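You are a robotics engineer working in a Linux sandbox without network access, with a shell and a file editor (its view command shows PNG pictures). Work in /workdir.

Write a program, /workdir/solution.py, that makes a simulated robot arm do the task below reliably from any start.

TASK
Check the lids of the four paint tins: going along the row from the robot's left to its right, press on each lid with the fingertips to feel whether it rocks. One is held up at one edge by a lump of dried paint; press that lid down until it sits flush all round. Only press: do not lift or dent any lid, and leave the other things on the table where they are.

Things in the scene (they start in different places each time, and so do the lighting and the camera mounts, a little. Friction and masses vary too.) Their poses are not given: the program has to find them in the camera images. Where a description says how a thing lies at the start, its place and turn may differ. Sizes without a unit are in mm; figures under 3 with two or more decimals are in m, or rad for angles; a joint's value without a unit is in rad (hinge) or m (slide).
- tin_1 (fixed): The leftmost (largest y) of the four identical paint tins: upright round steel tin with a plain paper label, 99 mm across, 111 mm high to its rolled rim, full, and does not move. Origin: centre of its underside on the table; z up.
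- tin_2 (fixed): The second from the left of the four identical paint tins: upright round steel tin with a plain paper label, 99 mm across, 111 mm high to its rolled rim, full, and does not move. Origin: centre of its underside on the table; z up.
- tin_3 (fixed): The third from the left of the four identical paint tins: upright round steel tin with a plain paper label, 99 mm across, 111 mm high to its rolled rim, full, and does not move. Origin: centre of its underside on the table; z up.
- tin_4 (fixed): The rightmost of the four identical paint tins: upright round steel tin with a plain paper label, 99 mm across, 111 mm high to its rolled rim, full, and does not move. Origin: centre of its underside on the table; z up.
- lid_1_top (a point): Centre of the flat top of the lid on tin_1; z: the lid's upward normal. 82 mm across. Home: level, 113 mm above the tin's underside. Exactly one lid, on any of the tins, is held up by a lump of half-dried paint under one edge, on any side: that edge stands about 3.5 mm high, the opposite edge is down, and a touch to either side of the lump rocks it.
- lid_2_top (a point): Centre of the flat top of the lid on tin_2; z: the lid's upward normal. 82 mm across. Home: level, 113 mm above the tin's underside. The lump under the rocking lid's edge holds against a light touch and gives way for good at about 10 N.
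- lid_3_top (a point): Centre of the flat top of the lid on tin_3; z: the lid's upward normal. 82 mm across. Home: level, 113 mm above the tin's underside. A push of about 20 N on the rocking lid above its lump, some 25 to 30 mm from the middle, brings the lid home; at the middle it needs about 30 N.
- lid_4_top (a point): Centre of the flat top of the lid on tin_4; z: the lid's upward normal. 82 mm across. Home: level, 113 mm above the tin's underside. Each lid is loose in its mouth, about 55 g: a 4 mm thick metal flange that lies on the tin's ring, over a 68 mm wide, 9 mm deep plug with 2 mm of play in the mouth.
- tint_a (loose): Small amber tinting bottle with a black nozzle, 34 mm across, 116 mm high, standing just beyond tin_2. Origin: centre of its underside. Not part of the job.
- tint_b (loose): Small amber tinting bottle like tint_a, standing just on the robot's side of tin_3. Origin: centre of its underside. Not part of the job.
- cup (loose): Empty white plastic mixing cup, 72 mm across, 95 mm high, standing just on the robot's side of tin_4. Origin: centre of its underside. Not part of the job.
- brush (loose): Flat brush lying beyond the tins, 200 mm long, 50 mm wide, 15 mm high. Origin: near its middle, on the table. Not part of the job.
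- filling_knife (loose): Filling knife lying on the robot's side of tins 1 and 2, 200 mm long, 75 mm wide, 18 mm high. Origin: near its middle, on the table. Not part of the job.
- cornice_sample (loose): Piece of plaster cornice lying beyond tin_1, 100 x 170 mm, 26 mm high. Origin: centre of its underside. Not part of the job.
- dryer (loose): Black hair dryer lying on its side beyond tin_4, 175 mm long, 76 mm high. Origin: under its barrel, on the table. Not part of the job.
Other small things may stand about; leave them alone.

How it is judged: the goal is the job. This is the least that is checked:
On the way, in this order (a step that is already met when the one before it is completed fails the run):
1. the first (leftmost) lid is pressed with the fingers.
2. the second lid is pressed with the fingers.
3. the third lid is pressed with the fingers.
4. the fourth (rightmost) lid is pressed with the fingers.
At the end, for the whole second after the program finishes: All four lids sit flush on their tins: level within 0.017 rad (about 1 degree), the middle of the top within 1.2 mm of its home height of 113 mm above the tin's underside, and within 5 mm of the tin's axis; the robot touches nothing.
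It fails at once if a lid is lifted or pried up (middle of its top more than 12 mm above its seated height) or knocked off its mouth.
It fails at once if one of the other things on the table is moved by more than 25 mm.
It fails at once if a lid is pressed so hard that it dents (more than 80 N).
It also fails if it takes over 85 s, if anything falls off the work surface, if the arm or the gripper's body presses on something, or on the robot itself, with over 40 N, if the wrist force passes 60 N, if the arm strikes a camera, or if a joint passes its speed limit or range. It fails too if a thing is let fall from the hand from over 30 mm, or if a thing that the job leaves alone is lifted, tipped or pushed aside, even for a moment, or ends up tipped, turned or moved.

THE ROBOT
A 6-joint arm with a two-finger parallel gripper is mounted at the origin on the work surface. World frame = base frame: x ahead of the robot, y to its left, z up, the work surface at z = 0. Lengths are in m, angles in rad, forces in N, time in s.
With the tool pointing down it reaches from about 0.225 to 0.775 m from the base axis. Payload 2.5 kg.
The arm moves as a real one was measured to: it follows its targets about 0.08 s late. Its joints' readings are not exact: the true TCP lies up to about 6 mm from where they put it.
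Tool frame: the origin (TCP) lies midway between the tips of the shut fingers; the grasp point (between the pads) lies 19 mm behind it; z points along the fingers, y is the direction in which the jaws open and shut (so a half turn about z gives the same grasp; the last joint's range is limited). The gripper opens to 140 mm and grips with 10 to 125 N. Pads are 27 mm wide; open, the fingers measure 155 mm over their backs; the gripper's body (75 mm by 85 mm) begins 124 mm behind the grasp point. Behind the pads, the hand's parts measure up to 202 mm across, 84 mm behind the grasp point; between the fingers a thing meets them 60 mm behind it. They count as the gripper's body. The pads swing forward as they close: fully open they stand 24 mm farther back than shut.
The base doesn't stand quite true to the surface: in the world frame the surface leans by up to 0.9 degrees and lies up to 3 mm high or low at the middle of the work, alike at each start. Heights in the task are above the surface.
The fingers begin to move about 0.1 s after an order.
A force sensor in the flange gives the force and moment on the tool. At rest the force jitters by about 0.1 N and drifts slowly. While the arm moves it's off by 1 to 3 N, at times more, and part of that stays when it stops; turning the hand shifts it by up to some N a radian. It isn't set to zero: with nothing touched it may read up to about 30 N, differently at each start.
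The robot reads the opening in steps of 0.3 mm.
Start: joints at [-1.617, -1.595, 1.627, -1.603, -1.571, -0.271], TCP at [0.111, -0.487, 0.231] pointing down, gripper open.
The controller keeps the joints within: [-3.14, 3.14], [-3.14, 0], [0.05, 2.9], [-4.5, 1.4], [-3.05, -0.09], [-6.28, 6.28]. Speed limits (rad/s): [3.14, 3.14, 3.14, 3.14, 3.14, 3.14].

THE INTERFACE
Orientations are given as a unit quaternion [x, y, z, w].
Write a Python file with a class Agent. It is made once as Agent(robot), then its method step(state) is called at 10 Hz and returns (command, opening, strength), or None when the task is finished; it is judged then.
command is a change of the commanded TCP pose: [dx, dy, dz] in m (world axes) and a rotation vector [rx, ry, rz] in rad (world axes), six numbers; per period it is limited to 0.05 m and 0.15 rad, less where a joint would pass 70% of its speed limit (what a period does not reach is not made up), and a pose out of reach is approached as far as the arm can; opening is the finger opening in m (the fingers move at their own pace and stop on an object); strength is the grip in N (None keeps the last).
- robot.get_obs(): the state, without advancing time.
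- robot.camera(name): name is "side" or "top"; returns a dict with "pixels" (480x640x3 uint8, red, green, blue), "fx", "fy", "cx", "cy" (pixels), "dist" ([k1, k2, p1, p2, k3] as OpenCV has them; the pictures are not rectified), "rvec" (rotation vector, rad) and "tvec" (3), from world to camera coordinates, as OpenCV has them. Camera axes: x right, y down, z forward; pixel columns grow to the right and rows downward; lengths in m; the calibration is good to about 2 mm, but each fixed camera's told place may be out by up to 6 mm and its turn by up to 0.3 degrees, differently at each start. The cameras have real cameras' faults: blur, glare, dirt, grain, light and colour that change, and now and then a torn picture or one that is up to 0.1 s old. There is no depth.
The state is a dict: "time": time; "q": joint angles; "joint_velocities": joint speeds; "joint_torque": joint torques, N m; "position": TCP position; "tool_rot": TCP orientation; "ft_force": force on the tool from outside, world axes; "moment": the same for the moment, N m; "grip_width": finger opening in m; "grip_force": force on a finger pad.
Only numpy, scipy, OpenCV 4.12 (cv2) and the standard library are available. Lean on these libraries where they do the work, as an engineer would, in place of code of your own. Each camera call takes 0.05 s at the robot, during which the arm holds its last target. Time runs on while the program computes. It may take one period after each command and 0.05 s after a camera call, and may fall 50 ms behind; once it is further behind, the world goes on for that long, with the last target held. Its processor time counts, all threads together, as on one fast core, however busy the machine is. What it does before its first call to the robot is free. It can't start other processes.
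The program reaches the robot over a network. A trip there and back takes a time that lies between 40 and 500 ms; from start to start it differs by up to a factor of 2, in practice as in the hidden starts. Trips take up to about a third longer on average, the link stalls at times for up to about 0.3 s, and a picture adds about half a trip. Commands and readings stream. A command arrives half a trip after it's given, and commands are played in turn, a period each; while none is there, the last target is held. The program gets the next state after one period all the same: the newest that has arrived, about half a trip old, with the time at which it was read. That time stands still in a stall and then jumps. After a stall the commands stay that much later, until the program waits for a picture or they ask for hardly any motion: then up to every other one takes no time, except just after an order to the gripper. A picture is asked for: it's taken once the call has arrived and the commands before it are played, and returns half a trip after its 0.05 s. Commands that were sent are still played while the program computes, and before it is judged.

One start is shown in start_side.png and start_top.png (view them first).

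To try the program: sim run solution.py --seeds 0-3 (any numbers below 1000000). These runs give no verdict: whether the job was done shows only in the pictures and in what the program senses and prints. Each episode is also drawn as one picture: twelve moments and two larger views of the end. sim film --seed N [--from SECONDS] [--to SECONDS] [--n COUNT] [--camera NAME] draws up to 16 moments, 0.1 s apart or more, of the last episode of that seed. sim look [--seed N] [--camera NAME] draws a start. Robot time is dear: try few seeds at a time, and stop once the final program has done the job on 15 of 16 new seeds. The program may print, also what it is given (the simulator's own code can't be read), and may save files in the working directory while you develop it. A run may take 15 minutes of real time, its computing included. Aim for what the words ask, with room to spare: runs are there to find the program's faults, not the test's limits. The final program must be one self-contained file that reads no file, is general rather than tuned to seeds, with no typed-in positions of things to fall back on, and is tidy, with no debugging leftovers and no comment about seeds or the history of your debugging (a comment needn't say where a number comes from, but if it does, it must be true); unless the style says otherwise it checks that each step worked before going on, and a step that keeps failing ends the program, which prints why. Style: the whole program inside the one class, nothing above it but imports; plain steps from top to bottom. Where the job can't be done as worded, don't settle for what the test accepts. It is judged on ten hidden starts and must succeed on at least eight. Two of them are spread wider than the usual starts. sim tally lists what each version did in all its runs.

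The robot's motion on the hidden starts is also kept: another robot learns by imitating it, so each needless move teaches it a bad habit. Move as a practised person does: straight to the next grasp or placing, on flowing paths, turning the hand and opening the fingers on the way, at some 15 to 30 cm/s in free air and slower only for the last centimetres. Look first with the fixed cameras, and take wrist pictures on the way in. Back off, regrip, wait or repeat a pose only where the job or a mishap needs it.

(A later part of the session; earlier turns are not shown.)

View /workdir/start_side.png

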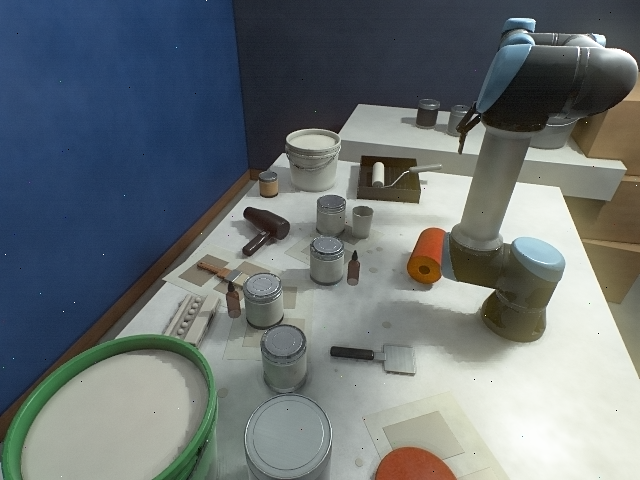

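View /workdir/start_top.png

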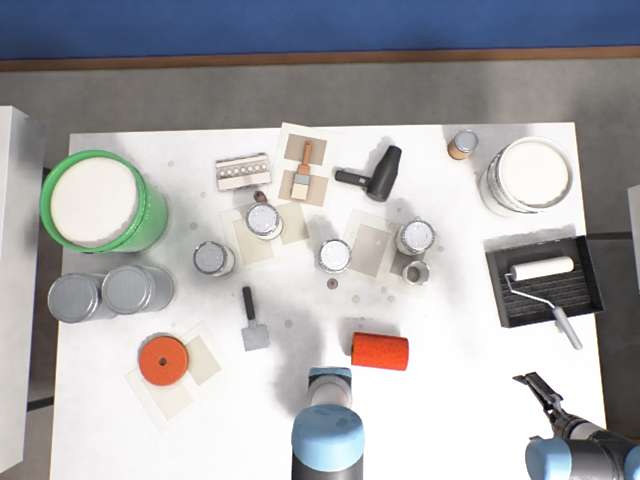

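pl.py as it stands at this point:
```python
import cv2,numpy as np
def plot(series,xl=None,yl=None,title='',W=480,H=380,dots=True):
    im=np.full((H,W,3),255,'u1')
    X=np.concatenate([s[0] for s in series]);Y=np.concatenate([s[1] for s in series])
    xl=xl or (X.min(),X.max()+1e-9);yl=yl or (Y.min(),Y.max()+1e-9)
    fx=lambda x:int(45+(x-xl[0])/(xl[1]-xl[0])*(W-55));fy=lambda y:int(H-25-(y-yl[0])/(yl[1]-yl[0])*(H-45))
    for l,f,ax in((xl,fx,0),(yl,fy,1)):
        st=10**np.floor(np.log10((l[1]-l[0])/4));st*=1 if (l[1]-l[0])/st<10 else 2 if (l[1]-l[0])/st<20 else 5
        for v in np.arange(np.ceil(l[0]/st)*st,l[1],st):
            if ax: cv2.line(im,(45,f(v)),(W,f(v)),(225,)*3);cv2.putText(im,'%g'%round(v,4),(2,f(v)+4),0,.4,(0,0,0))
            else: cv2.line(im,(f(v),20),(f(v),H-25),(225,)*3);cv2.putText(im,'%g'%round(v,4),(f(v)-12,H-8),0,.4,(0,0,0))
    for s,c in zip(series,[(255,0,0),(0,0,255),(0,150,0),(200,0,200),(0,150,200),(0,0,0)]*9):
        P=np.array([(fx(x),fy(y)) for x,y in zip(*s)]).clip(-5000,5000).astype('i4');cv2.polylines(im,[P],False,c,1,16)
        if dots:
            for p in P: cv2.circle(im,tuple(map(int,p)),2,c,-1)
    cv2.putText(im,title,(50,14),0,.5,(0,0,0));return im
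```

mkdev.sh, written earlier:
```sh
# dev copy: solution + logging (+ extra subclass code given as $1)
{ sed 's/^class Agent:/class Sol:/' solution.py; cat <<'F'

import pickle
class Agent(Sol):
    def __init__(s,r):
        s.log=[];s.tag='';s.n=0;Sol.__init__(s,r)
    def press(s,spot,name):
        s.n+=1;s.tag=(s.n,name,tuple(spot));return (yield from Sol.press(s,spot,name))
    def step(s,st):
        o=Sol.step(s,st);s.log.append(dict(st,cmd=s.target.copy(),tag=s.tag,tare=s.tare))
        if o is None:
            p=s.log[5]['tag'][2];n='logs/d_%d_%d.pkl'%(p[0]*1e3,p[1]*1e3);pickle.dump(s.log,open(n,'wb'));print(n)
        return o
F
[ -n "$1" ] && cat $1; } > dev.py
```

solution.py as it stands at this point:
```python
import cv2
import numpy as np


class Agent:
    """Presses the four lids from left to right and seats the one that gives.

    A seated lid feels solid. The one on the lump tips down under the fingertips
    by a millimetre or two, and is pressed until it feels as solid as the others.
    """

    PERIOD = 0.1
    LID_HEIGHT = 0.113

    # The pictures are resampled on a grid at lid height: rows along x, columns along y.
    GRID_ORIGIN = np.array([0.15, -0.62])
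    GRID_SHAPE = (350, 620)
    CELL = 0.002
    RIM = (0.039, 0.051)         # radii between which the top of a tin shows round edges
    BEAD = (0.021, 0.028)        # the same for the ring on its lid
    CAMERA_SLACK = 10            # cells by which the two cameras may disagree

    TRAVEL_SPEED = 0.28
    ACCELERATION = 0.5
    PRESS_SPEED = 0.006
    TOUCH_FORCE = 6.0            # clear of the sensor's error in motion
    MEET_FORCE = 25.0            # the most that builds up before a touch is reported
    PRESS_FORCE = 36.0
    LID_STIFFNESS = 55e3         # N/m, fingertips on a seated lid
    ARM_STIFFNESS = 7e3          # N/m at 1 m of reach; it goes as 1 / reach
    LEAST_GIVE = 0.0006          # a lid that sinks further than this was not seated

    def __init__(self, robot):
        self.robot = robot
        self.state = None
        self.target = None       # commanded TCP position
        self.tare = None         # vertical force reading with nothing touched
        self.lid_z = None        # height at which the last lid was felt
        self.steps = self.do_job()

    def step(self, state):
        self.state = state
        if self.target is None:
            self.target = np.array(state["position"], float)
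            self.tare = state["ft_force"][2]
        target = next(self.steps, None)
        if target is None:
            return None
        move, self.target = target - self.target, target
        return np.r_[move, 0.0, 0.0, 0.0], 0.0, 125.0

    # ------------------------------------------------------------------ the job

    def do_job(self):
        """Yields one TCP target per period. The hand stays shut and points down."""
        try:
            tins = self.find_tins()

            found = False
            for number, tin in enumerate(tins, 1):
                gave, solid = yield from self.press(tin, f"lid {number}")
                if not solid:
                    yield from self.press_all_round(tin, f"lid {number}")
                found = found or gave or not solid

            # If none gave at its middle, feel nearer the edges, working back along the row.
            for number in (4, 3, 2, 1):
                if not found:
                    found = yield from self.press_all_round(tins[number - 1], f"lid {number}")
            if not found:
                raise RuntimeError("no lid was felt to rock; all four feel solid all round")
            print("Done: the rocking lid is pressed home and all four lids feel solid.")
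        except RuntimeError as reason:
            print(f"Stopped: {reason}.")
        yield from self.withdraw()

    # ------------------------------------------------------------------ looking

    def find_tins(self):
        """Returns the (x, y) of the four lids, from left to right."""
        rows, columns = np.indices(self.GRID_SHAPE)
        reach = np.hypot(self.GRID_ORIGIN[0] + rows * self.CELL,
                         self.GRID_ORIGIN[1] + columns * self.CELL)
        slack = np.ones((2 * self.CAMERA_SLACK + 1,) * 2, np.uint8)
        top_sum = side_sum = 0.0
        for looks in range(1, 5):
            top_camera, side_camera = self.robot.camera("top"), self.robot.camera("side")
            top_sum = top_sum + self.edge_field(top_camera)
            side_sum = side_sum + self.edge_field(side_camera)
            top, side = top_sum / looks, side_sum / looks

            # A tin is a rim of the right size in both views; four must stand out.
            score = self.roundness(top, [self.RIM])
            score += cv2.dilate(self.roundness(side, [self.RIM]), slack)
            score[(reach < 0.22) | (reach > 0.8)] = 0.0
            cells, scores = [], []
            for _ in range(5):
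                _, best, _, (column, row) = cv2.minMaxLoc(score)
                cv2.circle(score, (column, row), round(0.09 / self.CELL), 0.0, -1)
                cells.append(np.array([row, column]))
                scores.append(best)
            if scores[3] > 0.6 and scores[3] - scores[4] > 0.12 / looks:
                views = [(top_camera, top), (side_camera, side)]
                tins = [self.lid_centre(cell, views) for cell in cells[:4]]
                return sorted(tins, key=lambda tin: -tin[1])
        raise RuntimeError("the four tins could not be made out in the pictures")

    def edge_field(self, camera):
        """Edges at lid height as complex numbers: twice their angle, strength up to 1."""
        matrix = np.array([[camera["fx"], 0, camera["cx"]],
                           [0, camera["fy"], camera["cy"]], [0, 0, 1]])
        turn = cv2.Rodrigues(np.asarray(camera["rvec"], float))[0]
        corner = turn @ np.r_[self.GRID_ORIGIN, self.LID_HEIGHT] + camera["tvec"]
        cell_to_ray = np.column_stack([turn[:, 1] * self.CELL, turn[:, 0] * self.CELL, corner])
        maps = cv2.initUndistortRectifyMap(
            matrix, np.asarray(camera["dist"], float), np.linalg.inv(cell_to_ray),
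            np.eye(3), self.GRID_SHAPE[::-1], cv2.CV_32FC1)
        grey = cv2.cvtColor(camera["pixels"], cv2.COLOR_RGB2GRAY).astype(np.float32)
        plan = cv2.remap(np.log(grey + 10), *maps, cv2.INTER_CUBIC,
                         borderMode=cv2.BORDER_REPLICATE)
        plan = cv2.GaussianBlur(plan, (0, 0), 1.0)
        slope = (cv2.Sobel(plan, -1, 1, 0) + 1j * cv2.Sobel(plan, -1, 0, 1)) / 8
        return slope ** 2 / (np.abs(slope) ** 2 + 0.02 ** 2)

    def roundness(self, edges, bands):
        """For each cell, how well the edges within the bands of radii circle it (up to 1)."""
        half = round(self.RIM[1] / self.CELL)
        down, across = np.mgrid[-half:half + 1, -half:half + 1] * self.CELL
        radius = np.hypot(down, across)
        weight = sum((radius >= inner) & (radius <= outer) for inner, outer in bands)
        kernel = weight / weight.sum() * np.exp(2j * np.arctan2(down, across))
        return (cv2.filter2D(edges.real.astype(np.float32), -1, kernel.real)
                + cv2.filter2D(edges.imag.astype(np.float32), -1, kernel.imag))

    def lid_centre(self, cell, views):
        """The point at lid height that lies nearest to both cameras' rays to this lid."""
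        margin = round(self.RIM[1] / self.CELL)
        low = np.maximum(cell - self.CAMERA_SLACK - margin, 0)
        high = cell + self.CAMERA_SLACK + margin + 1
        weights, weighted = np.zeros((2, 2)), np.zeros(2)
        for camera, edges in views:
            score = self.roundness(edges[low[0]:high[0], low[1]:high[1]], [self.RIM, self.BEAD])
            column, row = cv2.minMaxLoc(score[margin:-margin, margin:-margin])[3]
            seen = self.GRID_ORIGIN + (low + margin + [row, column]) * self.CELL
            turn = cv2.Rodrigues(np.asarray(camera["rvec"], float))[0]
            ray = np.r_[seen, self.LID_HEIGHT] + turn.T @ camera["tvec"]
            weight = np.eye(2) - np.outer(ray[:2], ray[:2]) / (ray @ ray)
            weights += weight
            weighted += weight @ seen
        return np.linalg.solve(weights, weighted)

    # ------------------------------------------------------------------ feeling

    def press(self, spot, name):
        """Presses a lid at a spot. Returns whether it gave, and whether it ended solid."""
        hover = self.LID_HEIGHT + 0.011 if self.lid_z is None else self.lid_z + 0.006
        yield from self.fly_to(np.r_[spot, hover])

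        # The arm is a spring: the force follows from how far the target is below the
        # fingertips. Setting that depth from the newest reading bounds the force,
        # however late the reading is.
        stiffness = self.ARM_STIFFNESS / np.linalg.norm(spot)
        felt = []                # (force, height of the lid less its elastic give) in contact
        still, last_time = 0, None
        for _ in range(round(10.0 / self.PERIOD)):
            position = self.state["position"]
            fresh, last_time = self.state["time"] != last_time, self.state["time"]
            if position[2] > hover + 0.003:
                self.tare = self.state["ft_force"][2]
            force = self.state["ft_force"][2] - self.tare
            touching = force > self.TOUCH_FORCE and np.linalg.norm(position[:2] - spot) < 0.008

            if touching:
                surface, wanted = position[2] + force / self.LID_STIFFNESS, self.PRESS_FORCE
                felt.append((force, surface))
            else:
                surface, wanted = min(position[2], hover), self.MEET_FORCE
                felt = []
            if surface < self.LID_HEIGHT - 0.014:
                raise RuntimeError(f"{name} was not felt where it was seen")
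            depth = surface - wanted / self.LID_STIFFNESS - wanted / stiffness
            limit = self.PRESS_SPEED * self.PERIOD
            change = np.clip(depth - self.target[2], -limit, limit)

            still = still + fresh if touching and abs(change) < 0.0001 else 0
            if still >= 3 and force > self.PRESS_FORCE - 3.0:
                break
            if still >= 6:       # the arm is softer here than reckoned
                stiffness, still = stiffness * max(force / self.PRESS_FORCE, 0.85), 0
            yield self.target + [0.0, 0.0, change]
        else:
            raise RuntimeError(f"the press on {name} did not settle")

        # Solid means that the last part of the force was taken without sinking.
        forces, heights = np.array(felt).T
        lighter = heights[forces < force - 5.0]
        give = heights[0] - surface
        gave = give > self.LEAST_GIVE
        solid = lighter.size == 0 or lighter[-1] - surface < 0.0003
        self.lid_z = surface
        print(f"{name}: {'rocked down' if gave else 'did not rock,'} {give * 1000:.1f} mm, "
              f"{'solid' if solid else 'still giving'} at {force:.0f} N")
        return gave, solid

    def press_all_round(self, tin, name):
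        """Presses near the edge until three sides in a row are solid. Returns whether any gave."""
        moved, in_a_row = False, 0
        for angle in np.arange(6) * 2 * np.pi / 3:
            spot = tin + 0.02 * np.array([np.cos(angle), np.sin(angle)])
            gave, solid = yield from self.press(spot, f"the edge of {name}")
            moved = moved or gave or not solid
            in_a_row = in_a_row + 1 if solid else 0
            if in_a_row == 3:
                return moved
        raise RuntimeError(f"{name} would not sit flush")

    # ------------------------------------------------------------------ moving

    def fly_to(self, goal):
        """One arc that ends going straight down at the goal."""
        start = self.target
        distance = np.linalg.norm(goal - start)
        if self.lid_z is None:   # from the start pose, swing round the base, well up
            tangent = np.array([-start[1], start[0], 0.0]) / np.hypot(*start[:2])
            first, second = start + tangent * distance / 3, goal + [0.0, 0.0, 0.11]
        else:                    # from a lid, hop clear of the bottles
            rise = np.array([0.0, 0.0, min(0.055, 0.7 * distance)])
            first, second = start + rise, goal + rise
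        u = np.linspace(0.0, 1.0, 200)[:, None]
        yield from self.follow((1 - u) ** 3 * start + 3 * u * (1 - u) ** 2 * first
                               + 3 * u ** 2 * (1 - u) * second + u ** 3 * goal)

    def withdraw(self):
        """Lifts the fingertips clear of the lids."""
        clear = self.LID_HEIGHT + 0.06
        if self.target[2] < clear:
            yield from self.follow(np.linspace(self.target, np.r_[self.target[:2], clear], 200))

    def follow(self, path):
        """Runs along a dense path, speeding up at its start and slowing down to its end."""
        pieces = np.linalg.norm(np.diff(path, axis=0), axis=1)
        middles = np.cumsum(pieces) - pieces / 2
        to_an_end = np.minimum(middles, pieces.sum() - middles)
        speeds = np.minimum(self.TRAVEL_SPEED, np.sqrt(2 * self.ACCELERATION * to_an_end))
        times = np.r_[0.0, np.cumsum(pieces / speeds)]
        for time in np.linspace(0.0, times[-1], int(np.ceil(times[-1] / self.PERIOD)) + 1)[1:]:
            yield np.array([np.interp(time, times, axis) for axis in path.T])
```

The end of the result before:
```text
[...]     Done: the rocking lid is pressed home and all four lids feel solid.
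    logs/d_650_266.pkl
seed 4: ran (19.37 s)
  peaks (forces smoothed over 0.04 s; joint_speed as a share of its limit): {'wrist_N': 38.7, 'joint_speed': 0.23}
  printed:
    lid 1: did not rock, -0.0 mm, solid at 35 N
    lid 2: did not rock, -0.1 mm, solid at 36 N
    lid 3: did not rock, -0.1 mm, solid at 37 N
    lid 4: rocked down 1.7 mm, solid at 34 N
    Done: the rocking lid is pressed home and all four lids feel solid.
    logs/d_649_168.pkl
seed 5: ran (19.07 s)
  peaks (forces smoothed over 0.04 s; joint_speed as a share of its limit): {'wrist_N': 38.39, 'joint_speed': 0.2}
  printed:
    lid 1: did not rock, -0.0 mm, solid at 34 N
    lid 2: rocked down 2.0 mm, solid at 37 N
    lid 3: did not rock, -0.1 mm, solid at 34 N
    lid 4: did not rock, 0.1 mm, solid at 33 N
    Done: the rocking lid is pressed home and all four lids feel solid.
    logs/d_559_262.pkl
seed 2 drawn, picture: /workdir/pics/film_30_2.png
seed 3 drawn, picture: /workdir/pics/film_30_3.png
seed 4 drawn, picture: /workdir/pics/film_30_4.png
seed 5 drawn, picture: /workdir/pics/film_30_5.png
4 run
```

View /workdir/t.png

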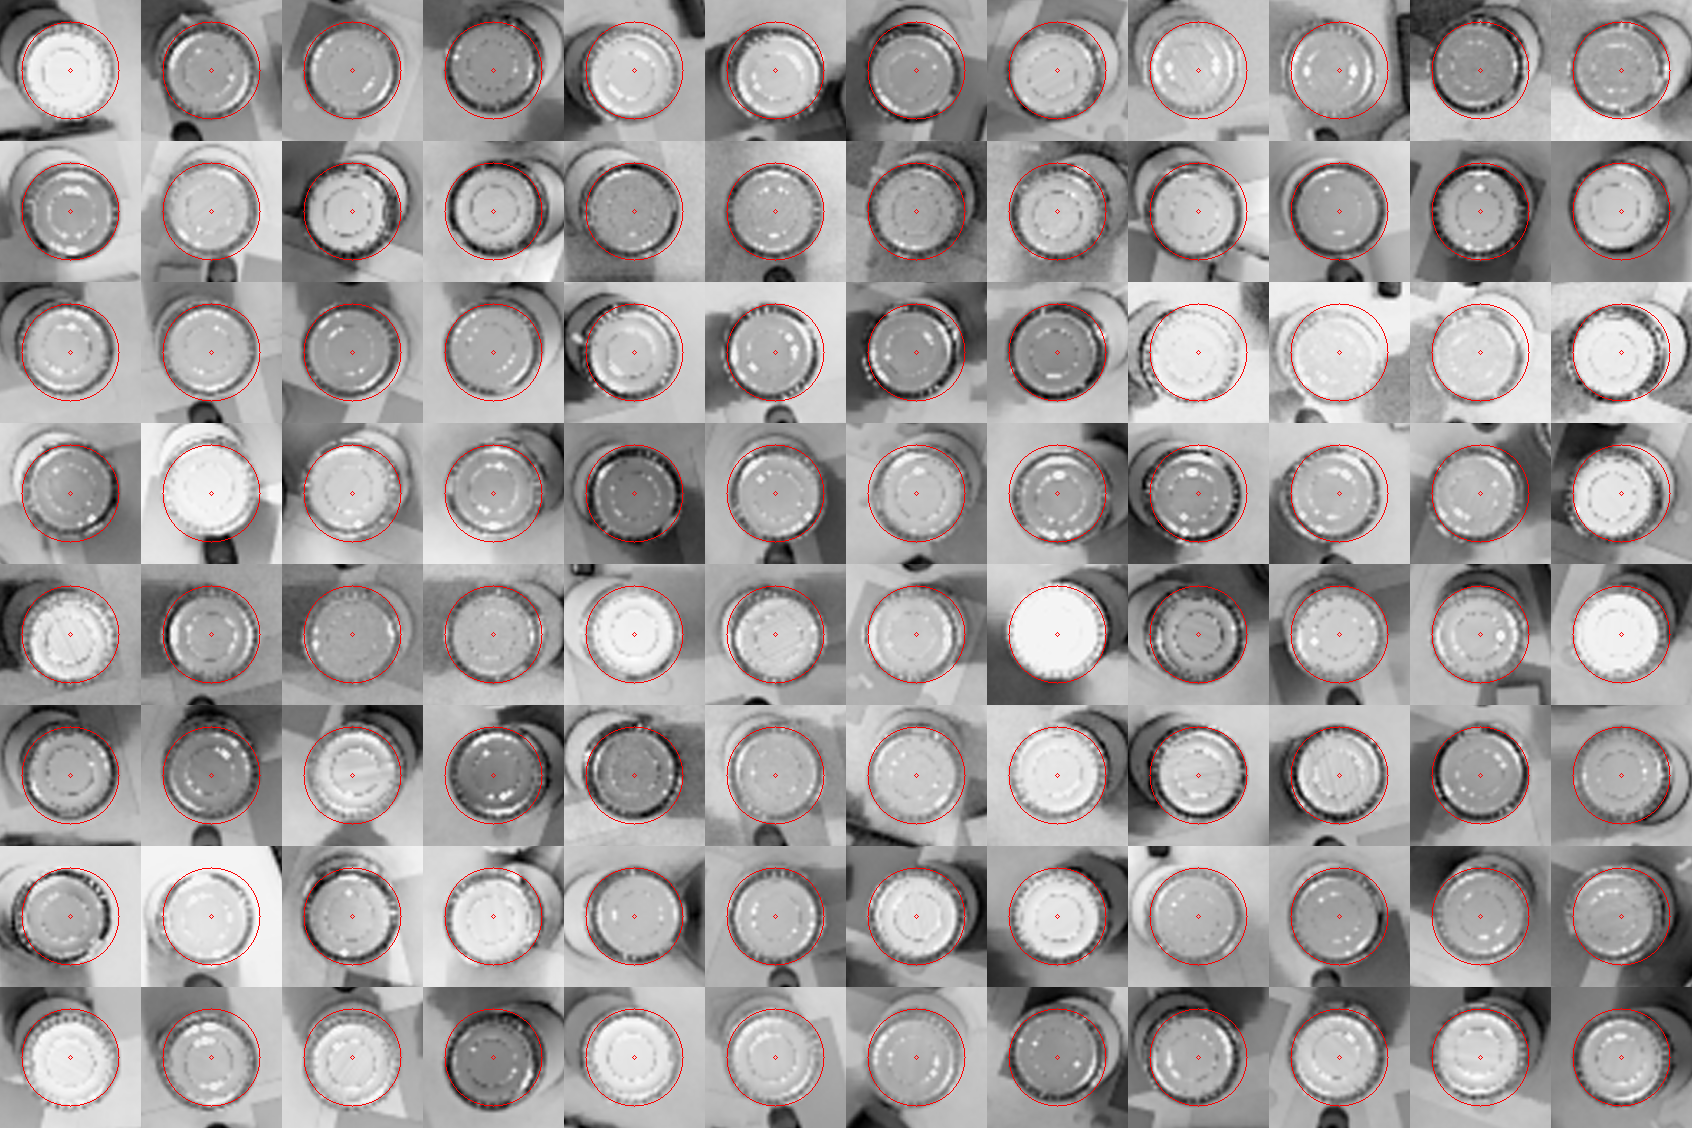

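```bash
cd /workdir; cat > a3.py <<'E'
import pickle,glob,sys
from pl import *
rows=[]
for f in sys.argv[1:]:
    L=pickle.load(open(f,'rb'));g=lambda k:np.array([x[k] for x in L])
    t=np.arange(len(L))*.1;c=g('cmd')*1e3;p=g('position')*1e3;F=g('ft_force')[:,2]-g('tare')
    v=np.r_[0,np.linalg.norm(np.diff(c,axis=0),axis=1)]
    rows.append(np.hstack([plot([(t,(c[:,2]-110)*2),(t,(p[:,2]-110)*2),(t,F),(t,v)],yl=(-5,50),W=1300,title=f),plot([(p[:,2],F)],xl=(110,120),yl=(-5,45),W=300),plot([(-c[:,1],c[:,2])],W=350)]))
cv2.imwrite('t.png',np.vstack(rows))
E
python3 a3.py logs/d_*
cat > survey.txt <<'E'
    OFF=0.0
    def find_tins(s):
        s.true=Sol.find_tins(s);a=s.true[0][0]*1e4;s.odd=[]
        o=s.OFF*np.array([np.cos(a),np.sin(a)]);print('offset',(o*1e3).round())
        s.biased=[t+o for t in s.true];return s.biased
    def press(s,spot,name):
        s.n+=1;s.tag=(s.n,name,tuple(spot));r=yield from Sol.press(s,spot,name)
        if r[0]: s.odd.append(int(name[-1])-1)
        return r
    def withdraw(s):
        i=s.odd[0] if s.odd else 0
        for j in (i,i-1 if i else 1):
            H=[]
            for d in ((1,0),(0,1),(-1,0),(0,-1)):
                p=s.true[j]+.02*np.array(d);s.tag=(99,'survey',tuple(p))
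                top=(H[-1]+.002) if H else s.lid_z+.005
                yield from s.fly_to(np.r_[p,top])
                for k in range(5): yield s.target
                f0=s.state['ft_force'][2]
                while s.state['ft_force'][2]-f0<3 and s.target[2]>.1: yield s.target-[0,0,.00012]
                for k in range(4): yield s.target
                F=s.state['ft_force'][2]-f0;H.append(s.state['position'][2]+F/45e3)
            print('SURVEY lid',j+1,'odd' if j==i else 'ref',(np.array(H)*1e3).round(2),'tilt %.4f %.4f'%((H[0]-H[2])/.04,(H[1]-H[3])/.04))
        yield from Sol.withdraw(s)
E
sh mkdev.sh survey.txt; sim run dev.py --seeds 1-2 | grep -v drawn; sed -i 's/OFF=0.0/OFF=0.014/' dev.py; sim run dev.py --seeds 3-8 | grep -v drawn
```

View /workdir/t.png

```text
seed 1: ran (58.63 s)
  peaks (forces smoothed over 0.04 s; joint_speed as a share of its limit): {'wrist_N': 37.29, 'joint_speed': 0.2}
  printed:
    offset [0. 0.]
    lid 1: rocked down 1.4 mm, solid at 34 N
    lid 2: did not rock, -0.0 mm, solid at 36 N
    lid 3: did not rock, -0.0 mm, solid at 36 N
    lid 4: did not rock, -0.1 mm, solid at 35 N
    Done: the rocking lid is pressed home and all four lids feel solid.
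    SURVEY lid 1 odd [114.24 113.84 113.71 114.05] tilt 0.0132 -0.0052
    SURVEY lid 2 ref [115.2  114.9  114.8  115.08] tilt 0.0101 -0.0045
    logs/d_622_214.pkl
seed 2: ran (57.59 s)
  peaks (forces smoothed over 0.04 s; joint_speed as a share of its limit): {'wrist_N': 39.91, 'joint_speed': 0.2}
  printed:
    offset [-0. -0.]
    lid 1: did not rock, -0.1 mm, solid at 35 N
    lid 2: did not rock, -0.1 mm, solid at 38 N
    lid 3: rocked down 2.2 mm, solid at 35 N
    lid 4: did not rock, 0.0 mm, solid at 35 N
    Done: the rocking lid is pressed home and all four lids feel solid.
    SURVEY lid 3 odd [116.33 116.01 115.97 116.24] tilt 0.0091 -0.0056
    SURVEY lid 2 ref [113.66 113.38 113.3  113.6 ] tilt 0.0091 -0.0056
    logs/d_599_162.pkl
2 run
seed 3: ran (58.96 s)
  peaks (forces smoothed over 0.04 s; joint_speed as a share of its limit): {'wrist_N': 38.33, 'joint_speed': 0.21}
  printed:
    offset [14. -2.]
    lid 1: did not rock, 0.1 mm, solid at 34 N
    lid 2: did not rock, -0.1 mm, solid at 37 N
    lid 3: rocked down 2.2 mm, solid at 39 N
    lid 4: did not rock, 0.1 mm, solid at 35 N
    Done: the rocking lid is pressed home and all four lids feel solid.
    SURVEY lid 3 odd [114.97 114.62 114.52 114.83] tilt 0.0113 -0.0052
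    SURVEY lid 2 ref [114.11 113.77 113.71 114.04] tilt 0.0098 -0.0066
    logs/d_664_264.pkl
seed 4: ran (65.68 s)
  peaks (forces smoothed over 0.04 s; joint_speed as a share of its limit): {'wrist_N': 39.14, 'joint_speed': 0.23}
  printed:
    offset [-14.   3.]
    lid 1: did not rock, -0.0 mm, solid at 36 N
    lid 2: did not rock, -0.1 mm, solid at 35 N
    lid 3: did not rock, -0.1 mm, solid at 35 N
    lid 4: rocked down 1.2 mm, still giving at 33 N
    the edge of lid 4: did not rock, 0.3 mm, solid at 33 N
    the edge of lid 4: did not rock, 0.1 mm, solid at 33 N
    the edge of lid 4: did not rock, 0.1 mm, solid at 35 N
    Done: the rocking lid is pressed home and all four lids feel solid.
    SURVEY lid 4 odd [117.22 116.85 116.8  117.29] tilt 0.0105 -0.0110
    SURVEY lid 3 ref [114.8  114.5  114.42 114.75] tilt 0.0095 -0.0062
    logs/d_636_171.pkl
seed 5: ran (62.99 s)
  peaks (forces smoothed over 0.04 s; joint_speed as a share of its limit): {'wrist_N': 38.09, 'joint_speed': 0.2}
  printed:
    offset [14. -2.]
    lid 1: did not rock, 0.0 mm, solid at 34 N
    lid 2: rocked down 1.5 mm, solid at 36 N
    lid 3: did not rock, -0.1 mm, solid at 33 N
    lid 4: did not rock, 0.1 mm, solid at 33 N
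    Done: the rocking lid is pressed home and all four lids feel solid.
    SURVEY lid 2 odd [113.55 113.32 113.19 113.45] tilt 0.0090 -0.0031
    SURVEY lid 1 ref [113.15 112.9  112.77 113.1 ] tilt 0.0094 -0.0050
    logs/d_573_260.pkl
seed 6: ran (62.15 s)
  peaks (forces smoothed over 0.04 s; joint_speed as a share of its limit): {'wrist_N': 40.11, 'joint_speed': 0.2}
  printed:
    offset [12.  7.]
    lid 1: rocked down 2.2 mm, solid at 33 N
    lid 2: did not rock, -0.2 mm, solid at 41 N
    lid 3: did not rock, -0.1 mm, solid at 35 N
    lid 4: did not rock, 0.1 mm, solid at 34 N
    Done: the rocking lid is pressed home and all four lids feel solid.
    SURVEY lid 1 odd [114.16 113.93 113.73 113.99] tilt 0.0107 -0.0014
    SURVEY lid 2 ref [113.6  113.3  113.26 113.54] tilt 0.0085 -0.0061
    logs/d_654_271.pkl
seed 7: ran (55.98 s)
  peaks (forces smoothed over 0.04 s; joint_speed as a share of its limit): {'wrist_N': 38.07, 'joint_speed': 0.24}
  printed:
    offset [12.  6.]
    lid 1: did not rock, -0.1 mm, solid at 35 N
    lid 2: did not rock, -0.1 mm, solid at 38 N
    lid 3: did not rock, -0.1 mm, solid at 34 N
    lid 4: rocked down 2.6 mm, solid at 34 N
    Done: the rocking lid is pressed home and all four lids feel solid.
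    SURVEY lid 4 odd [116.82 116.48 116.31 116.66] tilt 0.0126 -0.0046
    SURVEY lid 3 ref [114.32 114.01 113.96 114.24] tilt 0.0089 -0.0057
    logs/d_601_264.pkl
seed 8: ran (60.51 s)
  peaks (forces smoothed over 0.04 s; joint_speed as a share of its limit): {'wrist_N': 38.91, 'joint_speed': 0.22}
  printed:
    offset [-10.  10.]
    lid 1: did not rock, -0.1 mm, solid at 37 N
    lid 2: rocked down 1.2 mm, solid at 35 N
    lid 3: did not rock, 0.1 mm, solid at 34 N
    lid 4: did not rock, 0.0 mm, solid at 33 N
    Done: the rocking lid is pressed home and all four lids feel solid.
    SURVEY lid 2 odd [115.01 114.66 114.49 114.81] tilt 0.0129 -0.0039
    SURVEY lid 1 ref [112.96 112.65 112.58 112.87] tilt 0.0097 -0.0054
    logs/d_494_214.pkl
6 run
```

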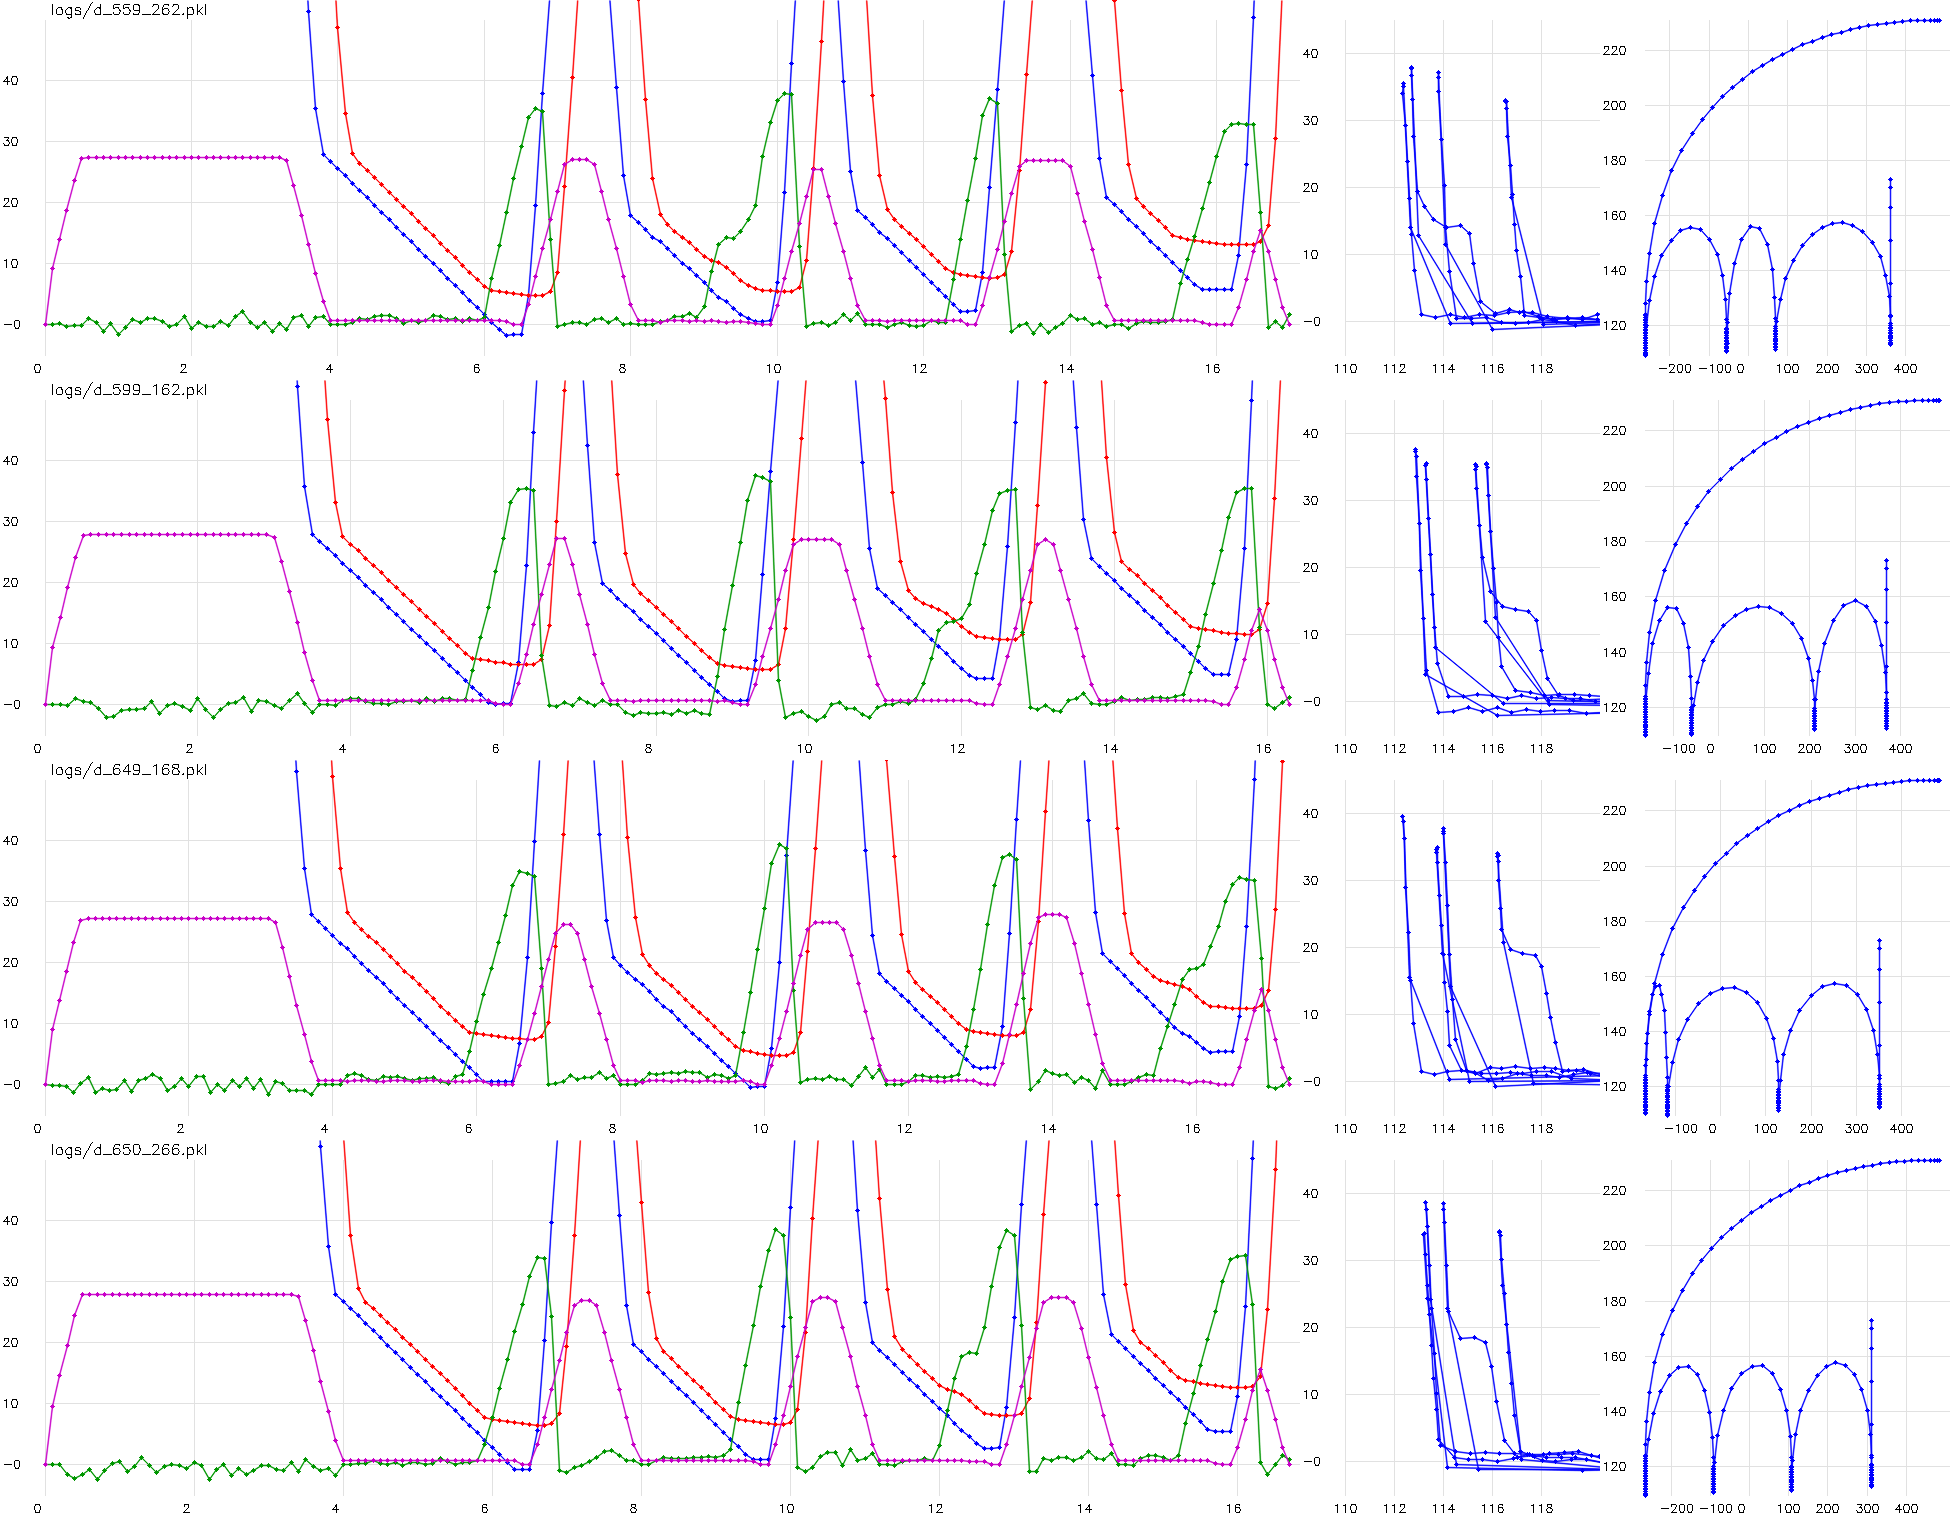

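```bash
cd /workdir; cat > a4.py <<'E'
import pickle,glob,numpy as np
D=[]
for f in glob.glob('logs/d_*'):
    L=pickle.load(open(f,'rb'))
    for n in range(1,5):
        I=[i for i,x in enumerate(L) if x['tag'][0]==n and x['cmd'][2]<.117]
        i=I[-1] if n<4 else I[int(np.argmin([L[i]['cmd'][2] for i in I]))]
        w=L[i-2:i+4];x=max(w,key=lambda x:x['ft_force'][2]);F=x['ft_force'][2]-L[i]['tare'];zc=min(y['cmd'][2] for y in w)
        D.append((np.hypot(*x['position'][:2]),F/(x['position'][2]-zc)))
D=np.array(D);p=np.polyfit(np.log(D[:,0]),np.log(D[:,1]),1);print(p,np.exp(p[1]),D[:,0].min(),D[:,0].max())
print(np.percentile(D[:,1]/np.exp(np.polyval(p,np.log(D[:,0]))),[0,10,50,90,100]))
E
python3 a4.py
```

```text
[-1.33795272  8.66008035] 5767.998122430261 0.4505945022354134 0.7257461815498545
[0.9445052  0.95789713 0.99736255 1.03582837 1.08080585]
```

```bash
cd /workdir; python3 - <<'E'
s=open('solution.py').read()
s=s.replace("ARM_STIFFNESS = 7e3          # N/m at 1 m of reach; it goes as 1 / reach","ARM_STIFFNESS = 5.8e3        # N/m at 1 m of reach; the arm is stiffer closer in")
s=s.replace("self.ARM_STIFFNESS / np.linalg.norm(spot)","self.ARM_STIFFNESS / np.linalg.norm(spot) ** (4 / 3)")
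s=s.replace("self.lid_z + 0.006","self.lid_z + 0.007")
s=s.replace("""        yield from self.fly_to(np.r_[spot, hover])
""","""        yield from self.fly_to(np.r_[spot, hover])
        if self.state["grip_width"] > 0.01:
            raise RuntimeError("the fingers did not shut")
""")
open('solution.py','w').write(s)
E
echo "    LEAST_GIVE=1." > nogive.txt; sh mkdev.sh nogive.txt; sim run dev.py --seeds 9 | grep -v drawn; sim run solution.py --seeds 100-107
```

```text
seed 9: ran (55.43 s)
  peaks (forces smoothed over 0.04 s; joint_speed as a share of its limit): {'wrist_N': 44.71, 'joint_speed': 0.21}
  printed:
    lid 1: did not rock, -0.1 mm, solid at 36 N
    lid 2: did not rock, 2.0 mm, solid at 37 N
    lid 3: did not rock, 0.0 mm, solid at 35 N
    lid 4: did not rock, -0.0 mm, solid at 36 N
    the edge of lid 4: did not rock, -0.0 mm, solid at 34 N
    the edge of lid 4: did not rock, -0.1 mm, solid at 39 N
    the edge of lid 4: did not rock, -0.1 mm, solid at 42 N
    the edge of lid 3: did not rock, 0.1 mm, solid at 34 N
    the edge of lid 3: did not rock, 0.0 mm, solid at 35 N
    the edge of lid 3: did not rock, 0.0 mm, solid at 38 N
    the edge of lid 2: did not rock, 0.0 mm, solid at 37 N
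    the edge of lid 2: did not rock, 0.0 mm, solid at 38 N
    the edge of lid 2: did not rock, -0.1 mm, solid at 41 N
    the edge of lid 1: did not rock, -0.0 mm, solid at 37 N
    the edge of lid 1: did not rock, -0.1 mm, solid at 35 N
    the edge of lid 1: did not rock, -0.1 mm, solid at 39 N
    Stopped: no lid was felt to rock; all four feel solid all round.
    logs/d_529_325.pkl
1 run
seed 100: ran (21.59 s)
  peaks (forces smoothed over 0.04 s; joint_speed as a share of its limit): {'wrist_N': 36.84, 'joint_speed': 0.22}
  printed:
    lid 1: rocked down 1.6 mm, solid at 35 N
    lid 2: did not rock, -0.2 mm, solid at 34 N
    lid 3: did not rock, -0.0 mm, solid at 33 N
    lid 4: did not rock, 0.0 mm, solid at 35 N
    Done: the rocking lid is pressed home and all four lids feel solid.
seed 101: ran (19.41 s)
  peaks (forces smoothed over 0.04 s; joint_speed as a share of its limit): {'wrist_N': 37.69, 'joint_speed': 0.2}
  printed:
    lid 1: did not rock, 0.0 mm, solid at 35 N
    lid 2: did not rock, -0.1 mm, solid at 34 N
    lid 3: did not rock, -0.0 mm, solid at 34 N
    lid 4: rocked down 1.7 mm, solid at 35 N
    Done: the rocking lid is pressed home and all four lids feel solid.
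seed 102: ran (20.74 s)
  peaks (forces smoothed over 0.04 s; joint_speed as a share of its limit): {'wrist_N': 36.45, 'joint_speed': 0.19}
  printed:
    lid 1: did not rock, 0.0 mm, solid at 33 N
    lid 2: rocked down 1.8 mm, solid at 36 N
    lid 3: did not rock, -0.1 mm, solid at 35 N
    lid 4: did not rock, 0.0 mm, solid at 34 N
    Done: the rocking lid is pressed home and all four lids feel solid.
seed 103: ran (19.86 s)
  peaks (forces smoothed over 0.04 s; joint_speed as a share of its limit): {'wrist_N': 36.4, 'joint_speed': 0.21}
  printed:
    lid 1: did not rock, -0.1 mm, solid at 36 N
    lid 2: did not rock, 0.0 mm, solid at 36 N
    lid 3: rocked down 1.8 mm, solid at 37 N
    lid 4: did not rock, 0.0 mm, solid at 37 N
    Done: the rocking lid is pressed home and all four lids feel solid.
seed 104: ran (19.02 s)
  peaks (forces smoothed over 0.04 s; joint_speed as a share of its limit): {'wrist_N': 38.23, 'joint_speed': 0.22}
  printed:
    lid 1: did not rock, -0.1 mm, solid at 38 N
    lid 2: did not rock, -0.1 mm, solid at 36 N
    lid 3: did not rock, -0.0 mm, solid at 36 N
    lid 4: rocked down 1.6 mm, solid at 35 N
    Done: the rocking lid is pressed home and all four lids feel solid.
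seed 105: ran (20.37 s)
  peaks (forces smoothed over 0.04 s; joint_speed as a share of its limit): {'wrist_N': 39.21, 'joint_speed': 0.22}
  printed:
    lid 1: rocked down 1.7 mm, solid at 36 N
    lid 2: did not rock, -0.1 mm, solid at 38 N
    lid 3: did not rock, 0.0 mm, solid at 35 N
    lid 4: did not rock, -0.1 mm, solid at 35 N
    Done: the rocking lid is pressed home and all four lids feel solid.
seed 106: ran (19.98 s)
  peaks (forces smoothed over 0.04 s; joint_speed as a share of its limit): {'wrist_N': 36.98, 'joint_speed': 0.2}
  printed:
    lid 1: did not rock, -0.1 mm, solid at 37 N
    lid 2: did not rock, -0.0 mm, solid at 35 N
    lid 3: rocked down 1.7 mm, solid at 35 N
    lid 4: did not rock, -0.0 mm, solid at 34 N
    Done: the rocking lid is pressed home and all four lids feel solid.
seed 107: ran (20.4 s)
  peaks (forces smoothed over 0.04 s; joint_speed as a share of its limit): {'wrist_N': 36.45, 'joint_speed': 0.2}
  printed:
    lid 1: did not rock, 0.0 mm, solid at 35 N
    lid 2: rocked down 2.1 mm, solid at 35 N
    lid 3: did not rock, -0.1 mm, solid at 35 N
    lid 4: did not rock, -0.0 mm, solid at 35 N
    Done: the rocking lid is pressed home and all four lids feel solid.
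seed 100 drawn, picture: /workdir/pics/film_47_100.png
seed 101 drawn, picture: /workdir/pics/film_47_101.png
seed 102 drawn, picture: /workdir/pics/film_47_102.png
seed 103 drawn, picture: /workdir/pics/film_47_103.png
seed 104 drawn, picture: /workdir/pics/film_47_104.png
seed 105 drawn, picture: /workdir/pics/film_47_105.png
seed 106 drawn, picture: /workdir/pics/film_47_106.png
seed 107 drawn, picture: /workdir/pics/film_47_107.png
8 run
```

```bash
cd /workdir; sim run solution.py --seeds 108-115; sim tally
```

View /workdir/pics/film_47_100.png

```text
seed 108: ran (19.16 s)
  peaks (forces smoothed over 0.04 s; joint_speed as a share of its limit): {'wrist_N': 36.18, 'joint_speed': 0.21}
  printed:
    lid 1: rocked down 1.9 mm, solid at 36 N
    lid 2: did not rock, -0.1 mm, solid at 36 N
    lid 3: did not rock, -0.0 mm, solid at 35 N
    lid 4: did not rock, 0.0 mm, solid at 36 N
    Done: the rocking lid is pressed home and all four lids feel solid.
seed 109: ran (20.55 s)
  peaks (forces smoothed over 0.04 s; joint_speed as a share of its limit): {'wrist_N': 36.13, 'joint_speed': 0.24}
  printed:
    lid 1: rocked down 1.6 mm, solid at 34 N
    lid 2: did not rock, -0.1 mm, solid at 35 N
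    lid 3: did not rock, -0.1 mm, solid at 34 N
    lid 4: did not rock, 0.1 mm, solid at 35 N
    Done: the rocking lid is pressed home and all four lids feel solid.
seed 110: ran (19.23 s)
  peaks (forces smoothed over 0.04 s; joint_speed as a share of its limit): {'wrist_N': 38.37, 'joint_speed': 0.21}
  printed:
    lid 1: rocked down 1.3 mm, solid at 35 N
    lid 2: did not rock, -0.1 mm, solid at 38 N
    lid 3: did not rock, -0.1 mm, solid at 37 N
    lid 4: did not rock, -0.0 mm, solid at 35 N
    Done: the rocking lid is pressed home and all four lids feel solid.
seed 111: ran (19.65 s)
  peaks (forces smoothed over 0.04 s; joint_speed as a share of its limit): {'wrist_N': 37.53, 'joint_speed': 0.2}
  printed:
    lid 1: did not rock, -0.1 mm, solid at 37 N
    lid 2: did not rock, -0.1 mm, solid at 36 N
    lid 3: rocked down 1.5 mm, solid at 36 N
    lid 4: did not rock, 0.1 mm, solid at 34 N
    Done: the rocking lid is pressed home and all four lids feel solid.
seed 112: ran (18.24 s)
  peaks (forces smoothed over 0.04 s; joint_speed as a share of its limit): {'wrist_N': 37.07, 'joint_speed': 0.22}
  printed:
    lid 1: did not rock, -0.1 mm, solid at 36 N
    lid 2: rocked down 1.9 mm, solid at 36 N
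    lid 3: did not rock, -0.1 mm, solid at 35 N
    lid 4: did not rock, -0.0 mm, solid at 37 N
    Done: the rocking lid is pressed home and all four lids feel solid.
seed 113: ran (19.12 s)
  peaks (forces smoothed over 0.04 s; joint_speed as a share of its limit): {'wrist_N': 36.56, 'joint_speed': 0.23}
  printed:
    lid 1: did not rock, -0.1 mm, solid at 37 N
    lid 2: did not rock, -0.1 mm, solid at 35 N
    lid 3: did not rock, -0.0 mm, solid at 36 N
    lid 4: rocked down 2.0 mm, solid at 35 N
    Done: the rocking lid is pressed home and all four lids feel solid.
seed 114: ran (19.82 s)
  peaks (forces smoothed over 0.04 s; joint_speed as a share of its limit): {'wrist_N': 35.86, 'joint_speed': 0.2}
  printed:
    lid 1: rocked down 1.9 mm, solid at 34 N
    lid 2: did not rock, -0.1 mm, solid at 37 N
    lid 3: did not rock, -0.1 mm, solid at 36 N
    lid 4: did not rock, -0.0 mm, solid at 35 N
    Done: the rocking lid is pressed home and all four lids feel solid.
seed 115: ran (19.11 s)
  peaks (forces smoothed over 0.04 s; joint_speed as a share of its limit): {'wrist_N': 36.27, 'joint_speed': 0.21}
  printed:
    lid 1: did not rock, -0.1 mm, solid at 34 N
    lid 2: did not rock, -0.1 mm, solid at 35 N
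    lid 3: did not rock, 0.0 mm, solid at 35 N
    lid 4: rocked down 1.9 mm, solid at 35 N
    Done: the rocking lid is pressed home and all four lids feel solid.
seed 108 drawn, picture: /workdir/pics/film_55_108.png
seed 109 drawn, picture: /workdir/pics/film_55_109.png
seed 110 drawn, picture: /workdir/pics/film_55_110.png
seed 111 drawn, picture: /workdir/pics/film_55_111.png
seed 112 drawn, picture: /workdir/pics/film_55_112.png
seed 113 drawn, picture: /workdir/pics/film_55_113.png
seed 114 drawn, picture: /workdir/pics/film_55_114.png
seed 115 drawn, picture: /workdir/pics/film_55_115.png
8 run
version 1, grab.py: 24 runs, on seeds 0-23; peak wrist force 0 N, highest fall 0 mm, largest shift of a thing to be left alone 0 mm
version 2, e1.py: 2 runs, on seeds 0-1; peak wrist force 41 N, highest fall 0 mm, largest shift of a thing to be left alone 0 mm
version 3, dev.py: 4 runs, on seeds 2-5; peak wrist force 40 N, highest fall 0 mm, largest shift of a thing to be left alone 0 mm
version 4, dev.py: 2 runs, on seeds 1-2; peak wrist force 40 N, highest fall 0 mm, largest shift of a thing to be left alone 0 mm
version 5, dev.py: 6 runs, on seeds 3-8; peak wrist force 40 N, highest fall 0 mm, largest shift of a thing to be left alone 0 mm
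version 6, dev.py: 1 runs, on seeds 9; peak wrist force 45 N, highest fall 0 mm, largest shift of a thing to be left alone 0 mm
version 7, solution.py as it stands: 16 runs, on seeds 100-115; peak wrist force 39 N, highest fall 0 mm, largest shift of a thing to be left alone 0 mm
```

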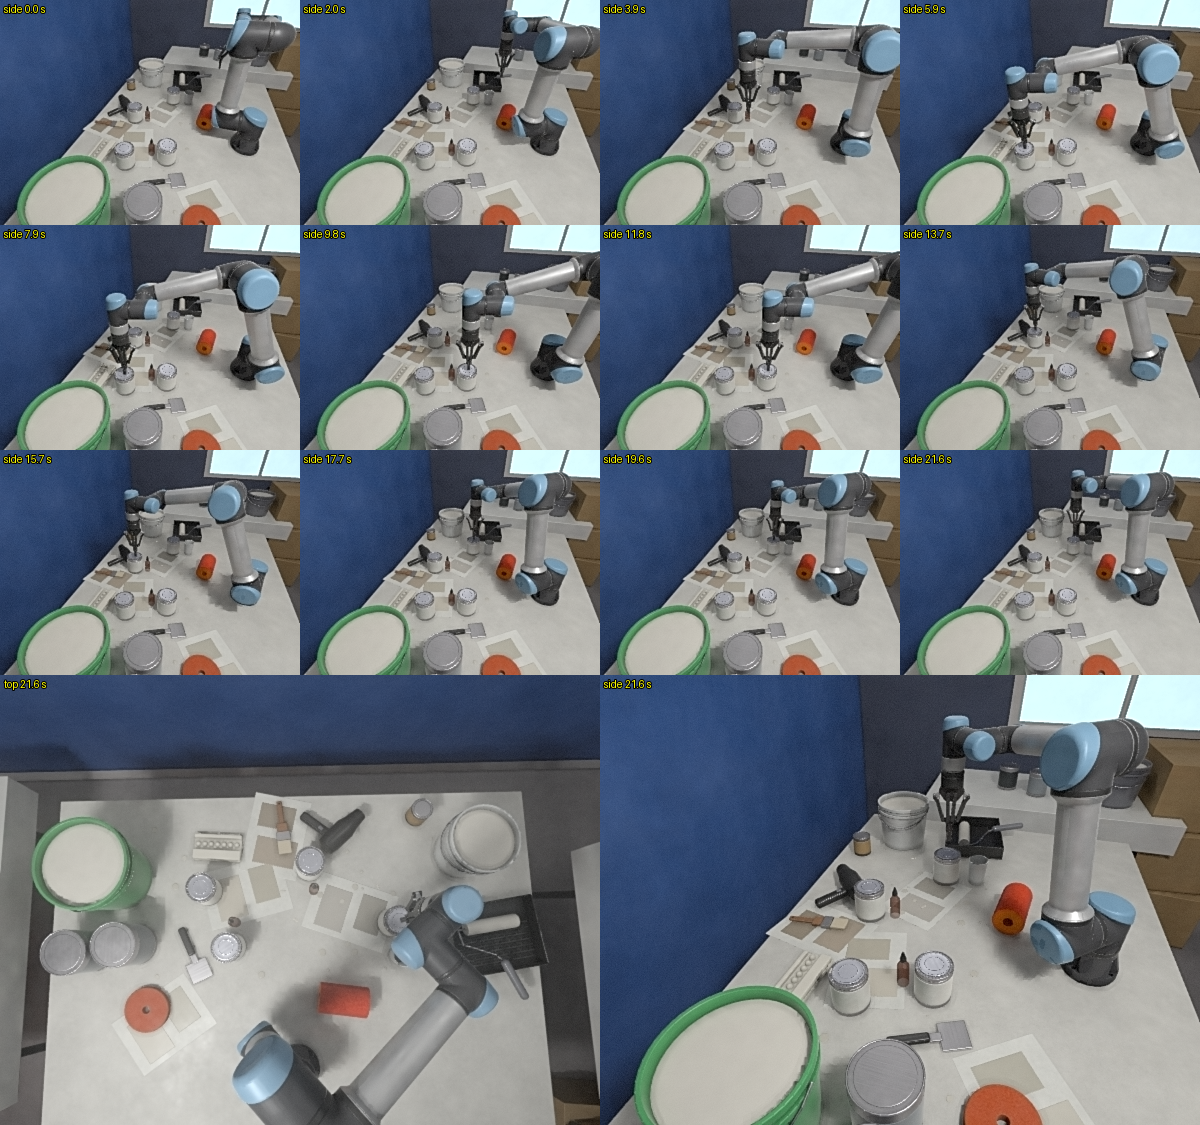

